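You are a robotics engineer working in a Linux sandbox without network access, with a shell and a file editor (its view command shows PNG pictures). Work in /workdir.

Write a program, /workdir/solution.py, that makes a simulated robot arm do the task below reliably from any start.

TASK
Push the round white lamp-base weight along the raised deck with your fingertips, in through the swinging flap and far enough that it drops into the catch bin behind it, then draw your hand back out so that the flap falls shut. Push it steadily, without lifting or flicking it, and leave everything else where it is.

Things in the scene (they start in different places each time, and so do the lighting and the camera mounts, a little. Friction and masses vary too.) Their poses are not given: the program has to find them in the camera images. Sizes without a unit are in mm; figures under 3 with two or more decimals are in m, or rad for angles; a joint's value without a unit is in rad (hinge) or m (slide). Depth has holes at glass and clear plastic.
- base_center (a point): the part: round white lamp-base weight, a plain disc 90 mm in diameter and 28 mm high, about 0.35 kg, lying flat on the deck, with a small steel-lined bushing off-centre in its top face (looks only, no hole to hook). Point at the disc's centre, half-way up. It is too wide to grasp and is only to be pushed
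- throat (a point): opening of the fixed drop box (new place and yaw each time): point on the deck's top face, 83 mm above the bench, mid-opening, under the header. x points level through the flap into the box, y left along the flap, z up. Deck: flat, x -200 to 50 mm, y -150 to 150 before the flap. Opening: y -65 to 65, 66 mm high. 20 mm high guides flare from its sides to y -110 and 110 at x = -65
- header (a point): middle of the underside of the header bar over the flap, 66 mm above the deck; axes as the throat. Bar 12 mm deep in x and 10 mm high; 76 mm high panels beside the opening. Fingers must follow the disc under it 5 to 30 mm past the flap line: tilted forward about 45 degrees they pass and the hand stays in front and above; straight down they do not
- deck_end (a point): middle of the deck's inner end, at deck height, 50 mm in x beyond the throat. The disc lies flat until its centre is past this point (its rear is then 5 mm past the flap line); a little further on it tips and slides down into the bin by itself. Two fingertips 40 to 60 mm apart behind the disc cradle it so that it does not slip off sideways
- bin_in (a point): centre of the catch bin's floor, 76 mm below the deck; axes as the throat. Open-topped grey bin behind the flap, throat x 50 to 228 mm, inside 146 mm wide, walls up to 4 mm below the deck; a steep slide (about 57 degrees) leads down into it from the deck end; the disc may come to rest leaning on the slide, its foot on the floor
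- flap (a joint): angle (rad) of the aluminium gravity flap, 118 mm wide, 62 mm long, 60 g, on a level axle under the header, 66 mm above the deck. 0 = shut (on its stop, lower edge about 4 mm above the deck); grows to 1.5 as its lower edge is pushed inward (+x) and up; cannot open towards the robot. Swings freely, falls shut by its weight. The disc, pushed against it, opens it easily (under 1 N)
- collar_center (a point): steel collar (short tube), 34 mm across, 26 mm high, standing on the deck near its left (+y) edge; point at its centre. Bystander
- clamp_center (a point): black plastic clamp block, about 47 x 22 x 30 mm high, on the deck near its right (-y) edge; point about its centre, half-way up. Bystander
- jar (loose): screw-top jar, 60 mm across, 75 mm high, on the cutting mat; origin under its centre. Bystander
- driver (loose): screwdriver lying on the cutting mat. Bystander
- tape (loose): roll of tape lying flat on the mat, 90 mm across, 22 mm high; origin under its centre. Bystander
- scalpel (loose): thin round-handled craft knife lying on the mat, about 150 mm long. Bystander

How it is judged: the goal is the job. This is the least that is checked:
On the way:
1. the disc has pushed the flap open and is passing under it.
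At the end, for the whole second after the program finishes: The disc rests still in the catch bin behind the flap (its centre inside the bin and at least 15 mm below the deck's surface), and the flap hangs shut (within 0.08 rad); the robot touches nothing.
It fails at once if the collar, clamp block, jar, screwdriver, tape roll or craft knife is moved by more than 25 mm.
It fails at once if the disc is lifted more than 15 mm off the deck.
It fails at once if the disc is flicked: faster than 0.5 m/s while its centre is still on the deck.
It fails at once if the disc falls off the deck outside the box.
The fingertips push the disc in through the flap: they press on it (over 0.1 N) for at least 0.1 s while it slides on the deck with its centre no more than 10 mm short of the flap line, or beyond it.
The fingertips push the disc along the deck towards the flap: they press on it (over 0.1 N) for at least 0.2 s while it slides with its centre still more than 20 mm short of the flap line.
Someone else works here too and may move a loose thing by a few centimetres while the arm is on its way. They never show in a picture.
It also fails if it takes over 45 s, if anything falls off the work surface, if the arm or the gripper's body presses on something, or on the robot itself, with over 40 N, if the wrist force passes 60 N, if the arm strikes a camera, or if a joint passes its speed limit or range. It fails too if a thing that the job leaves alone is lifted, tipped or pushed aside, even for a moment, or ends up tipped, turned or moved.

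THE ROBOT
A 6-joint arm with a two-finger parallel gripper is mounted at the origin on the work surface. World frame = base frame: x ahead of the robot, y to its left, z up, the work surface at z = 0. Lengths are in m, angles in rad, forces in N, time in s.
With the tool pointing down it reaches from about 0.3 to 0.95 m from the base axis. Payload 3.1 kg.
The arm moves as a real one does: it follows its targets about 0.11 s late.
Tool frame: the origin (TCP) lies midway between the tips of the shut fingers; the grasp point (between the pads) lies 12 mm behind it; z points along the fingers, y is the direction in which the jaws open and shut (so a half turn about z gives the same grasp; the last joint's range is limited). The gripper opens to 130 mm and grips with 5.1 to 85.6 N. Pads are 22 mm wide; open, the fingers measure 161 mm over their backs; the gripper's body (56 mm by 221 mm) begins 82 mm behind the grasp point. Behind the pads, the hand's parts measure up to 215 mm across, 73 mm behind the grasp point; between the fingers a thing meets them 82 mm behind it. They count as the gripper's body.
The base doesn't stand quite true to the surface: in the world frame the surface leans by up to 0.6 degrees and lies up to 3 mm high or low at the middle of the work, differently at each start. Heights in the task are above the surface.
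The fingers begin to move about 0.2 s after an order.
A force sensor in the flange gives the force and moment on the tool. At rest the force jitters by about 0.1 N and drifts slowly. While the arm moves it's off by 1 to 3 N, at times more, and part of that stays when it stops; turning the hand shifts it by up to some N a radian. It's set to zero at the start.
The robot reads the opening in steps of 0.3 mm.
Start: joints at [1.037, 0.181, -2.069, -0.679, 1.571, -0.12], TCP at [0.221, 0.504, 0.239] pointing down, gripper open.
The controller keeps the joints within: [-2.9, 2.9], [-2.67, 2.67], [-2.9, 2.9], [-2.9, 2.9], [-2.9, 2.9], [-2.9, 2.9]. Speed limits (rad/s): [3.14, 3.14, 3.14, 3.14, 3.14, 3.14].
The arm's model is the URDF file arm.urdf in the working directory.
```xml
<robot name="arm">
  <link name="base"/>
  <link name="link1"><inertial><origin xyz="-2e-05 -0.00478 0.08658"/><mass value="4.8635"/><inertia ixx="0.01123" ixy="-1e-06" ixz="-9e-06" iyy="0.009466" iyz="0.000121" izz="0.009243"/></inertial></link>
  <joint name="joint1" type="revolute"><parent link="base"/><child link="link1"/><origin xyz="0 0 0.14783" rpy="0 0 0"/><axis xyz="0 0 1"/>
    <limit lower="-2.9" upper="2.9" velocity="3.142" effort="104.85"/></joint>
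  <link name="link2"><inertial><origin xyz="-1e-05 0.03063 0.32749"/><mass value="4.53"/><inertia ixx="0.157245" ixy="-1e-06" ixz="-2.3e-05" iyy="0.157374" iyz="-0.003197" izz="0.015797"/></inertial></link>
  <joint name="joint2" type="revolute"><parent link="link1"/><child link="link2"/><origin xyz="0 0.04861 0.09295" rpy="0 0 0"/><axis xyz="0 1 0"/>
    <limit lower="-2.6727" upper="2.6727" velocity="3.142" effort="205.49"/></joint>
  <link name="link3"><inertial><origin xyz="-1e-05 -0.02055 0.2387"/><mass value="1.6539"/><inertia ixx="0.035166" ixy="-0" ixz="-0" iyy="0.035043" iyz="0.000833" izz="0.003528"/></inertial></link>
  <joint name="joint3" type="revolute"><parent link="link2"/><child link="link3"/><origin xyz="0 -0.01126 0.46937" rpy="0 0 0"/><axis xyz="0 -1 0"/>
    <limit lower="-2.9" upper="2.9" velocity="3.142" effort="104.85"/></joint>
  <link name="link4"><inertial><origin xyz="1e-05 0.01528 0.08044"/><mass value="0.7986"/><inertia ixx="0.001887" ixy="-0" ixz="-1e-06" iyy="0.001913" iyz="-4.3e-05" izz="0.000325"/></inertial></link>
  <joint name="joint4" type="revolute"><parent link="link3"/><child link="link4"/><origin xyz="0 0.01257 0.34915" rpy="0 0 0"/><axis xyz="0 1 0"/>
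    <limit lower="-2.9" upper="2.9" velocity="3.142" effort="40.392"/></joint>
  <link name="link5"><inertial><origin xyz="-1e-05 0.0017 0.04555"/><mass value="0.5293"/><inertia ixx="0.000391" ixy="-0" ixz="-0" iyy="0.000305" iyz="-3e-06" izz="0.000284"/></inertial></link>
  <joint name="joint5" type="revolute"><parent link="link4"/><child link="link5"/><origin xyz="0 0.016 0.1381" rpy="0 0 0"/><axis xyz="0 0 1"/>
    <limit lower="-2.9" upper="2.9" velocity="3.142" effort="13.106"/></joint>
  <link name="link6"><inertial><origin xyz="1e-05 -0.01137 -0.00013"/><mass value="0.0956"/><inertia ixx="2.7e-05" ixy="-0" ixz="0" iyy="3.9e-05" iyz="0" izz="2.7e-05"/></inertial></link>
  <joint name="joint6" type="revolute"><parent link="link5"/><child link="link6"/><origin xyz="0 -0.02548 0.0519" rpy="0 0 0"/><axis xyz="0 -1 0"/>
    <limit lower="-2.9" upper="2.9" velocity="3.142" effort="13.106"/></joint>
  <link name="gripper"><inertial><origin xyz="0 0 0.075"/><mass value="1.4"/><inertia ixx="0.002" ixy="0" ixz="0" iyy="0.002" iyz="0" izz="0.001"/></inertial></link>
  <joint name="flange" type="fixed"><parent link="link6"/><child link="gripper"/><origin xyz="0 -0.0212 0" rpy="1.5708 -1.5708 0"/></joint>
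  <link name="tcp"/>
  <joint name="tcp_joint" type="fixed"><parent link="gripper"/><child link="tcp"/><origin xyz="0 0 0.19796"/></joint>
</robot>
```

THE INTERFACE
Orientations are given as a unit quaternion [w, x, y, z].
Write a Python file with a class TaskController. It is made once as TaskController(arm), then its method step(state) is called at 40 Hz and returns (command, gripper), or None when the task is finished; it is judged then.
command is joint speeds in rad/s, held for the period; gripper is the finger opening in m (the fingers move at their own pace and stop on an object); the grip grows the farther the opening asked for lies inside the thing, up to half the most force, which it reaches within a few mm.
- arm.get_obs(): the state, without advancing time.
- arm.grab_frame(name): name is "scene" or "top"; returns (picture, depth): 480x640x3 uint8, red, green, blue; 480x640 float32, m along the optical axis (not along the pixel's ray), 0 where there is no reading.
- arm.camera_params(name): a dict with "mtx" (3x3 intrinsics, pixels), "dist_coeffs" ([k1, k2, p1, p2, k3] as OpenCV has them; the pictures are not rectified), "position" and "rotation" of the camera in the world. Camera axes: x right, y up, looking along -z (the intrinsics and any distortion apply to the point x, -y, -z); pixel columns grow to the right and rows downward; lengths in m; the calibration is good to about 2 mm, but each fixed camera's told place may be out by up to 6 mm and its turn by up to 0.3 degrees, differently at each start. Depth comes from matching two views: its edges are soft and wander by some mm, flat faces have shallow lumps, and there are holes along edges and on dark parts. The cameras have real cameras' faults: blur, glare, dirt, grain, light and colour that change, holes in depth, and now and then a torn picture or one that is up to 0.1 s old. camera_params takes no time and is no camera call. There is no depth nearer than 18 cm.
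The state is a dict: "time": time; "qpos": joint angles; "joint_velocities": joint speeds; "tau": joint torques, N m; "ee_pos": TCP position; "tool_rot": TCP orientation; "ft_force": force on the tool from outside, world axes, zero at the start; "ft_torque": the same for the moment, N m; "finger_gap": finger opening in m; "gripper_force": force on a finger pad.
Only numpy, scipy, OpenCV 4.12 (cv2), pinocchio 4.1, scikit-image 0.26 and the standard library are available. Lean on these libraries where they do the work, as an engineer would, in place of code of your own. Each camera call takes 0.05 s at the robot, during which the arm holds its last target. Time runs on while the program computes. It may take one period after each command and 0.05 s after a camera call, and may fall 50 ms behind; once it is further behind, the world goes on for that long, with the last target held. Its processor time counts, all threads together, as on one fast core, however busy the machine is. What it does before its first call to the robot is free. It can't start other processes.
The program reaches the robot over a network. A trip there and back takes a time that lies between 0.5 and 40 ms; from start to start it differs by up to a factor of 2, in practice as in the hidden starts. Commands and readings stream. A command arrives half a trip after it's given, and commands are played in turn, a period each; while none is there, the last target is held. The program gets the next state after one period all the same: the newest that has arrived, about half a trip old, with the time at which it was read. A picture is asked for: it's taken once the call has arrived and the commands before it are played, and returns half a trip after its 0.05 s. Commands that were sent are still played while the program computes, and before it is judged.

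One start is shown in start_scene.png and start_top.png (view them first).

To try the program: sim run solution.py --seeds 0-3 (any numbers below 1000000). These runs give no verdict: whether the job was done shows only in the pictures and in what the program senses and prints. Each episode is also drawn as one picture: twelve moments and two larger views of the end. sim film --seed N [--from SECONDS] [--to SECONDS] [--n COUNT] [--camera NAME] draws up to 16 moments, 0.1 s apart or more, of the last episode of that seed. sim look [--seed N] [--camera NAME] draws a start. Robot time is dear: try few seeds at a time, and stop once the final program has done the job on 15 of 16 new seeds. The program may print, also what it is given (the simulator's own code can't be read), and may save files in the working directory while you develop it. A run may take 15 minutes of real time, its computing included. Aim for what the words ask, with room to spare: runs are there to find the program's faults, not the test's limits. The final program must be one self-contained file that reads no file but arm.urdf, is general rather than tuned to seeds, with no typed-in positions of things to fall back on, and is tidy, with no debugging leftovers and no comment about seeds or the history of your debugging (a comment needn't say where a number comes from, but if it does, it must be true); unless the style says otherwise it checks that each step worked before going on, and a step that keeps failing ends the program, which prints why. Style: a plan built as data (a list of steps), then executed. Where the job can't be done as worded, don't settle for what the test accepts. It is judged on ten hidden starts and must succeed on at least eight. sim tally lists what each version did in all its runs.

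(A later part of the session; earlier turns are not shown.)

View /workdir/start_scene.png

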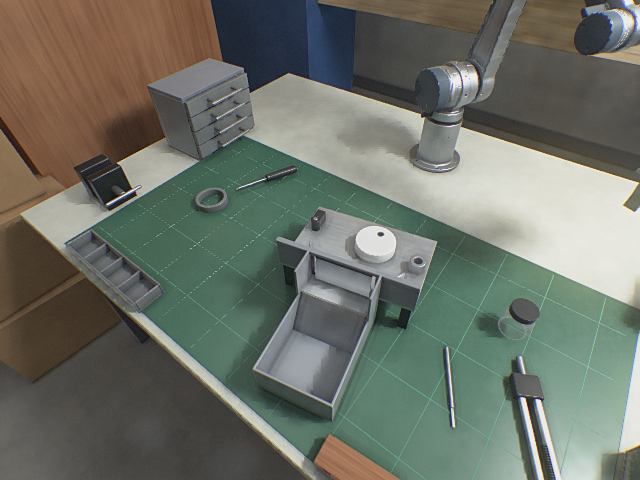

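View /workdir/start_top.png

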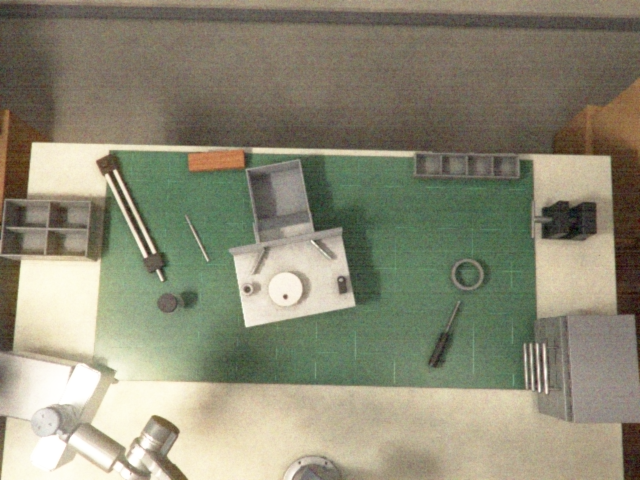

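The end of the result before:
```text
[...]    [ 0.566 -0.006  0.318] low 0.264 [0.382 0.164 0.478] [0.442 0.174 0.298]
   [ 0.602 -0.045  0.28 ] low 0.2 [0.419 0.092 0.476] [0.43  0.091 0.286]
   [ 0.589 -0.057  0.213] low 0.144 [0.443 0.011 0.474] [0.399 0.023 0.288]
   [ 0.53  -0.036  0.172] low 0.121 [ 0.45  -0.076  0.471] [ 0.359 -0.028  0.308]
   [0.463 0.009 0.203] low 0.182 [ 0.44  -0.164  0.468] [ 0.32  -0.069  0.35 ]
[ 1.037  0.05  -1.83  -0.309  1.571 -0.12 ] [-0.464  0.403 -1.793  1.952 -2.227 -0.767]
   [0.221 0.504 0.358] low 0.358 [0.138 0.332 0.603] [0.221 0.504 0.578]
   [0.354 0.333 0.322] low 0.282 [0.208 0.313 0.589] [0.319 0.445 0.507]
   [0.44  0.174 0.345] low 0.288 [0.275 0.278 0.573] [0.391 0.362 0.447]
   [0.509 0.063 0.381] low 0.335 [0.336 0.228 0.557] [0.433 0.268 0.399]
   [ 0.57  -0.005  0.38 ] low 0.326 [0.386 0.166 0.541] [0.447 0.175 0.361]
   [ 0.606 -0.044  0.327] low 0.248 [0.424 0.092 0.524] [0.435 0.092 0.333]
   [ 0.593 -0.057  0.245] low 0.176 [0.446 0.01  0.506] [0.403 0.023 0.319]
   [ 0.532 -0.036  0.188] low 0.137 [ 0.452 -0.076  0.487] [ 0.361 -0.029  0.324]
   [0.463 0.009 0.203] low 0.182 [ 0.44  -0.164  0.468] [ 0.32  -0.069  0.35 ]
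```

```bash
cd /workdir; cat perc.py mot.py > hover.py; cat >> hover.py <<'E'
import pickle,time
class TaskController:
    def __init__(s,arm):
        s.arm=arm;s.K=Kinematics();s.g=s.run();s.log=[];s.d={'looks':[]}
    def step(s,st):
        s.st=st
        c=next(s.g,None)
        s.log.append((st,s.q.copy()))
        if c is None:
            s.d['log']=s.log;pickle.dump(s.d,open('data/h_%d.pkl'%time.time_ns(),'wb'));return None
        return c,CRADLE_GAP
    def play(s,qs):
        for q in qs:
            v=(q-s.q)/PERIOD;s.q=q;yield v
        for _ in range(14): yield np.zeros(6)
    def line(s,T,d):
        A=s.K.pose(s.q);q=s.q;qs=[]
        for u in ease(d): q=s.K.solve(pin.SE3.Interpolate(A,T,u),q);qs.append(q)
        yield from s.play(qs)
    def look(s):
        d={'obs':s.st}
        for n in('top','scene'): d[n]=[s.arm.grab_frame(n) for _ in range(3)];d[n+'_p']=s.arm.camera_params(n)
        s.d['looks'].append(d)
    def run(s):
        s.q=s.st['qpos'].copy();s.look()
        C=Camera(s.arm,'scene');P=C.cloud();b=find_bench(P);F=fit_box(P,C.position,b*guess_box(to_local(b,P)));s.d['F']=F.homogeneous
        T=s.K.pose(s.q);T.translation[2]+=.12
        yield from s.line(T,1.)
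        q2=s.K.solve(F*hand_pose(-.19,0,.22),np.array([0,.4,-2,1.4,-1.57,0]));q1=s.q
        yield from s.play([q1+u*(q2-q1) for u in ease(3.5)])
        yield from s.line(F*hand_pose(-.19,0,.075),1.5);s.look()
        yield from s.line(F*hand_pose(-.215,0,.03),1.5);s.look()
E
sim run hover.py --seeds 1-3; ls pics
```

```text
seed 1: ran (12.02 s, 0.1 s of it while the program computed)
  peaks (forces smoothed over 0.04 s; joint_speed as a share of its limit): {'wrist_N': 1.26, 'joint_speed': 0.6}
seed 2: ran (12.16 s, 0.06 s of it while the program computed)
  peaks (forces smoothed over 0.04 s; joint_speed as a share of its limit): {'wrist_N': 1.28, 'joint_speed': 0.52}
seed 3: ran (11.95 s, 0.12 s of it while the program computed)
  peaks (forces smoothed over 0.04 s; joint_speed as a share of its limit): {'wrist_N': 1.32, 'joint_speed': 0.58}
seed 1 drawn, picture: /workdir/pics/film_9_1.png
seed 2 drawn, picture: /workdir/pics/film_9_2.png
seed 3 drawn, picture: /workdir/pics/film_9_3.png
3 run
film_9_1.png
film_9_2.png
film_9_3.png
fit.png
full.png
look_2.png
prof.png
scenea.png
sceneb.png
topa.png
topb.png
```

```bash
cd /workdir; cat > t4.py <<'E'
exec(open('t1.py').read().split('ims=[]')[0]);exec(open('mot.py').read())
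K=Kinematics();rows=[];ph=[]
for f in sorted(glob.glob('data/h_*')):
    d=pickle.load(open(f,'rb'))
    for lk in d['looks'][1:]:
        o=lk['obs'];T=pin.SE3(Rotation.from_quat(o['tool_rot'],scalar_first=True).as_matrix(),o['ee_pos'])
        L=inside(to_local(T,Camera(A(lk),'scene').cloud()),(-.06,-.13,-.22),(.06,.13,.02))
        im=np.zeros((480,760,3),np.uint8);L=L[np.argsort(-L[:,0])]
        c=cv2.applyColorMap(((L[:,0]+.06)/.12*255).astype(np.uint8)[:,None],cv2.COLORMAP_TURBO)[:,0]
        for v in np.arange(-.2,.02,.02): cv2.line(im,(0,int(440+v*2000)),(760,int(440+v*2000)),(70,70,70))
        for v in (260,640,640-56,640-22,260-52,260+52,260-221,260+221): cv2.line(im,(v,0),(v,480),(70,70,70))
        for p,k in zip(L,c):
            cv2.circle(im,(int(260+p[1]*2000),int(440+p[2]*2000)),2,k.tolist(),-1);cv2.circle(im,(int(640+p[0]*2000),int(440+p[2]*2000)),0,k.tolist(),-1)
        rows.append(im);ph.append(cv2.resize(lk['scene'][0][0][90:330,260:500,::-1],(600,600),interpolation=cv2.INTER_CUBIC))
        print('gap',o['finger_gap'],o['ft_force'])
    for st,q in d['log'][::12]: print(round(st['time'],2),(st['ee_pos']-K.pose(q).translation)*1000,st['qpos']-q,st['ft_force'])
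cv2.imwrite('pics/hand.png',np.vstack([np.hstack(rows[i:i+2]) for i in(0,2,4)]))
cv2.imwrite('pics/handp.png',np.vstack([np.hstack(ph[i::2]) for i in(0,1)]))
E
python t4.py
```

View /workdir/pics/film_9_2.png

View /workdir/pics/hand.png

View /workdir/pics/handp.png

```text
gap 0.052079999999999994 [-1.3974 -0.6764 -1.0491]
gap 0.052079999999999994 [-1.1821 -0.4495 -0.9924]
0.0 [ 0.0007 -0.0003 -0.0181] [ 0.      0.     -0.     -0.0001 -0.      0.    ] [0. 0. 0.]
1.04 [  0.0322   0.3861 -17.7058] [-0.      0.0255 -0.0314 -0.0581  0.0007  0.    ] [-0.1221  0.2272 -2.1792]
1.34 [  0.2424   0.8805 -32.1012] [ 0.      0.0334 -0.0662 -0.1022  0.001  -0.    ] [ 0.3578 -0.2679  0.1664]
1.64 [ 0.3997  1.1537 -8.9173] [ 0.      0.0066 -0.0231 -0.0355  0.001   0.    ] [-0.4794 -0.035   0.2813]
1.94 [-0.6223  0.8418  0.1904] [ 0.0009  0.     -0.0007 -0.0028  0.0019 -0.    ] [ 0.2113 -0.5364 -0.7653]
2.24 [-2.098   2.4612  0.9516] [ 0.0029 -0.     -0.0001 -0.0052  0.006   0.0001] [ 0.0726 -0.1948 -1.0697]
2.54 [-17.0728  18.0427   5.5316] [ 0.0223 -0.001  -0.0003 -0.0316  0.0491  0.0019] [-2.4509  0.7513  0.2128]
2.84 [-30.9167  43.4924   7.6382] [ 0.0448 -0.0034 -0.001  -0.0769  0.1141  0.0042] [-0.1112  0.7556  0.3209]
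3.14 [-36.2581  69.4091  -5.1203] [ 0.071  -0.0053 -0.0017 -0.1252  0.1856  0.0067] [-1.3737  1.1704 -0.5186]
3.44 [-32.8247  71.239  -25.4313] [ 0.0923 -0.006  -0.0023 -0.1647  0.2439  0.0088] [-1.5734  0.436  -0.5479]
3.74 [-31.9001  44.9241 -20.8615] [ 0.102  -0.0065 -0.0025 -0.1872  0.2768  0.0103] [ 0.4075 -0.1368  0.2644]
4.04 [-22.2575  18.9176  13.5695] [ 0.1018 -0.0065 -0.0023 -0.1887  0.2782  0.0103] [ 0.7056 -1.7537 -0.6032]
4.34 [ 4.8669  1.5603 35.0077] [ 0.0907 -0.0061 -0.0019 -0.1687  0.2476  0.0093] [-0.4064 -2.3468 -1.5088]
4.64 [23.3165 -9.5706 24.9729] [ 0.07   -0.0054 -0.0013 -0.131   0.1877  0.0072] [-1.7176 -0.3817 -1.2022]
4.94 [ 21.1311 -11.5439   8.7858] [ 0.0439 -0.0046 -0.0004 -0.0855  0.1174  0.0047] [-1.9848 -0.7644 -1.7381]
5.24 [10.4215 -7.2768  2.154 ] [ 0.0186 -0.0037  0.0004 -0.0394  0.0541  0.0023] [-0.9781 -1.3726 -0.4454]
5.54 [ 2.3709 -1.4832  0.9116] [ 0.003  -0.0016  0.0007 -0.0081  0.0092  0.0004] [-0.8067 -0.9748 -1.4143]
5.84 [ 1.0766 -0.2264  0.3671] [ 0.0015 -0.0002  0.0007 -0.003   0.0025  0.0001] [-0.8566 -1.1724 -1.0132]
6.14 [ 0.9814 -0.1709  4.0328] [ 0.0014 -0.0026  0.0092  0.0085  0.0023 -0.    ] [-0.7633 -0.9203 -1.1366]
6.44 [ 0.7267 -0.2141 18.8424] [ 0.0009 -0.0161  0.0395  0.0526  0.0019 -0.0004] [-1.3352 -0.531  -0.3929]
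6.74 [ 0.6757 -0.4293 27.1868] [ 0.     -0.0316  0.0506  0.0797  0.0012 -0.001 ] [-1.0373 -0.317  -0.4856]
7.04 [ 0.7015 -0.6312 19.8683] [-0.0007 -0.0292  0.0322  0.0595  0.0007 -0.0015] [-1.2462 -1.5173 -1.2824]
7.34 [ 0.7361 -0.6516  4.4681] [-0.0003 -0.007   0.007   0.0121  0.0014 -0.0009] [-1.4625 -0.8881 -0.8755]
7.64 [ 0.818  -0.1371  0.2095] [ 0.0012 -0.0002  0.0003 -0.0023  0.002  -0.0002] [-1.7048 -0.8674 -1.044 ]
8.41 [1.0221 0.0258 0.6203] [ 0.002  -0.0004  0.0018 -0.0005  0.0026  0.0003] [-1.0428 -1.0537 -0.7772]
8.71 [3.3615 1.0048 4.9924] [ 0.0075 -0.0041  0.0143  0.0148  0.0059  0.0036] [-0.9633 -0.5772 -0.8537]
9.01 [5.1002 1.3148 8.2658] [ 0.0104 -0.008   0.0233  0.0273  0.0075  0.005 ] [-0.845  -0.7776 -0.942 ]
9.31 [4.3382 0.3681 6.7717] [ 0.0076 -0.0079  0.0187  0.0228  0.0067  0.0043] [-1.7915 -0.8535 -0.597 ]
9.61 [ 1.821  -0.0475  2.076 ] [ 0.0033 -0.0026  0.0057  0.0054  0.0037  0.0014] [-1.6378 -0.792  -0.7288]
9.91 [ 0.7882 -0.1465  0.0807] [ 0.0015 -0.0001  0.0002 -0.0025  0.0023  0.    ] [-1.2528 -0.6498 -0.3284]
gap 0.052079999999999994 [-1.6311  1.6071 -0.2044]
gap 0.052079999999999994 [-1.0225  1.544  -0.3512]
0.0 [ 0.0007 -0.0003 -0.0181] [ 0.      0.     -0.     -0.0001 -0.      0.    ] [0. 0. 0.]
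1.15 [  0.5506   0.109  -18.7574] [-0.0008  0.0271 -0.0334 -0.0619 -0.     -0.    ] [-0.2985 -0.7999 -0.4043]
1.45 [  1.4373   0.178  -34.6794] [-0.002   0.0358 -0.0729 -0.1132 -0.0002 -0.    ] [-0.099  -0.0011 -1.3868]
1.75 [ 1.5117  0.4227 -9.7647] [-0.0019  0.0063 -0.0272 -0.0412 -0.0002 -0.    ] [ 0.0736 -0.6541  0.2378]
2.05 [ 1.0868 -0.3649  1.9384] [-0.0017 -0.0032 -0.0007 -0.003  -0.0007 -0.    ] [ 0.3779 -0.0636 -0.2779]
2.35 [-0.1543  0.9926  3.0171] [-0.     -0.0039 -0.0001 -0.0051  0.0026 -0.0003] [ 0.0038  0.2531 -0.3232]
2.65 [-13.9159  16.2914   8.1077] [ 0.0192 -0.0048 -0.0004 -0.0338  0.0411 -0.0037] [-0.2778  0.6446 -0.02  ]
2.95 [-27.6661  42.1075  11.5795] [ 0.0411 -0.0073 -0.0013 -0.0833  0.106  -0.0086] [-0.8962  0.0875  0.796 ]
3.25 [-33.7482  69.3972   1.167 ] [ 0.0668 -0.0098 -0.0022 -0.1368  0.1767 -0.0141] [-1.1373  0.5267  0.427 ]
3.55 [-30.8655  75.4618 -19.8727] [ 0.0879 -0.0106 -0.003  -0.1806  0.2347 -0.0185] [0.7233 1.4548 0.3053]
3.85 [-30.0921  53.5718 -22.3   ] [ 0.0998 -0.0111 -0.0034 -0.2059  0.2679 -0.0204] [-0.8567  1.1159  2.1174]
4.15 [-24.2469  25.8834   5.8942] [ 0.0977 -0.0112 -0.0032 -0.208   0.2701 -0.0197] [-1.4176  1.7162  0.3753]
4.45 [-2.3516  8.0752 31.6855] [ 0.087  -0.0108 -0.0027 -0.1865  0.241  -0.0178] [-0.2316  2.1501 -0.087 ]
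4.75 [17.8571 -3.0986 30.2949] [ 0.0669 -0.01   -0.0019 -0.1455  0.1816 -0.014 ] [-0.5111  1.3272 -0.2729]
5.05 [19.7956 -7.3203 16.7598] [ 0.0413 -0.0091 -0.0008 -0.095   0.1122 -0.0086] [-1.7859  1.4899 -0.4885]
5.35 [10.7826 -4.2621  7.5374] [ 0.0164 -0.0082  0.0002 -0.0438  0.0445 -0.0033] [-1.2359  1.7706 -0.1172]
5.65 [ 2.4037 -0.5638  3.2101] [ 0.0011 -0.0057  0.0005 -0.0088  0.0035 -0.0003] [-0.919   1.8006 -0.3723]
5.95 [0.9314 0.2908 2.151 ] [-0.     -0.0042  0.0005 -0.003  -0.0016  0.0001] [-1.1431  1.6139  0.1997]
6.25 [0.8457 1.3377 5.8539] [ 0.0023 -0.0066  0.0091  0.0086 -0.0017 -0.0001] [-0.8702  0.7067  0.0369]
6.55 [ 0.9675  0.2935 22.4354] [-0.0003 -0.021   0.0437  0.0574 -0.0021 -0.0007] [-0.4442  1.6542  0.5228]
6.85 [ 1.105  -0.7384 31.9493] [-0.0029 -0.0382  0.0569  0.0883 -0.0024 -0.001 ] [-0.5135  1.5329  0.9503]
7.15 [ 1.2585 -1.1134 24.2017] [-0.0036 -0.0365  0.037   0.0672 -0.0022 -0.0008] [-0.3367  1.8234  0.5948]
7.45 [ 1.2449 -0.8057  7.1395] [-0.0025 -0.0123  0.0086  0.0148 -0.0014 -0.0002] [-1.0917  1.4131 -0.3821]
7.75 [ 1.3076 -0.1206  2.0579] [-0.0006 -0.0043  0.0004 -0.0022 -0.001  -0.    ] [-1.4616  1.5811 -0.142 ]
8.59 [ 1.5416 -0.0328  2.4798] [-0.0005 -0.0045  0.0018 -0.0004 -0.0012 -0.0002] [-1.0068  1.3964  0.0093]
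8.89 [ 4.1393 -0.75    7.246 ] [-0.0025 -0.0085  0.015   0.0164 -0.0026 -0.0015] [-0.9134  1.7317  0.5099]
9.19 [ 6.1554 -1.2874 10.9029] [-0.0044 -0.0128  0.0248  0.0306 -0.004  -0.0028] [-0.4938  1.6209 -0.0192]
9.49 [ 5.3887 -1.0588  9.3493] [-0.004  -0.0127  0.0201  0.026  -0.0037 -0.0025] [-0.9579  1.4023 -0.0503]
9.79 [ 2.6606 -0.3071  4.1771] [-0.0015 -0.0071  0.0064  0.0068 -0.0019 -0.0009] [-1.066   1.5307  0.2896]
10.09 [1.4707 0.0242 1.851 ] [-0.0003 -0.0041  0.0002 -0.0024 -0.001  -0.    ] [-0.875   1.3659  0.1983]
gap 0.052079999999999994 [-3.2227  5.4147  0.7226]
gap 0.052079999999999994 [-3.2812  5.5854  0.2543]
0.0 [ 0.0007 -0.0003 -0.0181] [ 0.      0.     -0.     -0.0001 -0.      0.    ] [0. 0. 0.]
1.12 [  0.2996   0.0926 -18.4648] [-0.      0.0266 -0.0326 -0.06   -0.0008 -0.    ] [ 0.1741  0.142  -1.6207]
1.43 [  0.9767   1.0637 -33.2727] [-0.      0.0357 -0.0682 -0.1079 -0.0012 -0.    ] [ 1.3845  0.7313 -1.0503]
1.73 [ 1.1124  1.2992 -9.1634] [-0.      0.0074 -0.0238 -0.0383 -0.0012 -0.    ] [-0.4665 -0.0598  0.5228]
2.02 [1.275  1.0814 1.8538] [-0.     -0.      0.0025 -0.0028 -0.0022 -0.    ] [ 0.0011  0.0432 -0.2423]
2.33 [0.2584 2.7123 2.9922] [ 0.0015 -0.0001  0.0037 -0.0052  0.0014  0.0003] [ 0.0041  0.0093 -0.4061]
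2.62 [-12.857   17.5274   8.2394] [ 0.0176 -0.0023  0.0028 -0.0336  0.0438  0.0038] [-0.6772  1.2906  0.6978]
2.92 [-30.2245  45.3618  10.4604] [ 0.0446 -0.0063  0.0006 -0.0825  0.1167  0.0091] [-1.5847  1.2998  1.2558]
3.23 [-37.0496  72.9636  -4.1921] [ 0.0736 -0.0088 -0.0018 -0.135   0.1952  0.015 ] [ 0.3869  2.7018 -0.0528]
3.52 [-34.8548  73.9482 -25.813 ] [ 0.097  -0.0107 -0.0037 -0.1779  0.2594  0.0203] [-3.4402  4.0607  0.5796]
3.83 [-35.3465  46.4488 -18.1773] [ 0.1102 -0.0118 -0.0047 -0.2026  0.2958  0.0239] [-0.4084  5.0623 -0.1137]
4.12 [-22.7354  18.773   21.1843] [ 0.108  -0.0119 -0.0045 -0.2045  0.2977  0.0242] [-1.405   6.2857 -0.5847]
4.42 [ 9.8001  0.452  41.2301] [ 0.0959 -0.0109 -0.0035 -0.183   0.2642  0.0212] [-1.7986  5.0528 -0.4107]
4.72 [ 29.1865 -11.875   25.5327] [ 0.0733 -0.009  -0.0016 -0.1424  0.1996  0.0159] [-2.5953  5.8633 -0.7531]
5.03 [ 24.7719 -14.5508   6.6849] [ 0.0447 -0.0066  0.0009 -0.0929  0.1276  0.01  ] [-3.6173  5.6585 -0.4369]
5.33 [12.7249 -8.2577  1.392 ] [ 0.0169 -0.0043  0.0034 -0.0428  0.0527  0.0043] [-4.1305  5.2186  0.6886]
5.62 [ 4.0852 -1.9498  2.1223] [ 0.0005 -0.0016  0.0045 -0.0087  0.0043  0.0006] [-3.6561  5.4538  0.4134]
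5.92 [ 2.5755 -0.3483  1.8816] [-0.0005 -0.0002  0.0045 -0.003  -0.0027 -0.    ] [-3.4671  5.1587  0.2148]
6.22 [ 2.5333 -0.3285  5.5736] [-0.0006 -0.0024  0.0129  0.0084 -0.0027 -0.    ] [-3.2093  5.4132  0.618 ]
6.53 [ 2.8554 -0.4532 21.4354] [-0.0007 -0.0156  0.0456  0.0539 -0.0028 -0.0001] [-3.0219  4.9566  1.3085]
6.83 [ 3.0419 -0.5197 30.2388] [-0.0008 -0.031   0.0571  0.0814 -0.003  -0.0003] [-3.8682  5.6972  0.4029]
7.12 [ 3.1023 -0.4635 22.5803] [-0.0007 -0.0289  0.0381  0.0608 -0.0031 -0.0005] [-3.8691  6.1749  1.2783]
7.42 [ 2.925  -0.3191  6.2669] [-0.0005 -0.0071  0.0117  0.0128 -0.0031 -0.0005] [-3.9127  5.2641  0.163 ]
7.72 [ 2.906  -0.092   1.5777] [-0.     -0.0002  0.0045 -0.0022 -0.0032 -0.0005] [-3.2364  5.4259  0.5896]
8.52 [ 3.1144 -0.0291  1.9588] [ 0.0007 -0.0005  0.0058 -0.0005 -0.0023  0.0004] [-3.6596  5.3748  1.2141]
8.82 [5.5655 1.4325 6.4535] [ 0.0081 -0.0043  0.0186  0.0143  0.0021  0.0052] [-3.444   5.0211  1.216 ]
9.12 [7.4829 1.8443 9.8884] [ 0.012  -0.0086  0.0277  0.0264  0.0044  0.0082] [-3.4242  5.2484  1.0661]
9.42 [6.7643 0.7476 8.3262] [ 0.0089 -0.0084  0.023   0.022   0.0034  0.0072] [-3.5108  5.7311  0.4445]
9.72 [ 4.1401 -0.2276  3.3848] [ 0.0024 -0.0029  0.01    0.0053 -0.0007  0.0023] [-3.1     5.4773  0.7715]
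10.02 [ 3.0518 -1.055   1.2303] [-0.0015 -0.0001  0.0043 -0.0024 -0.0027 -0.    ] [-3.6061  5.7535  0.3737]
```

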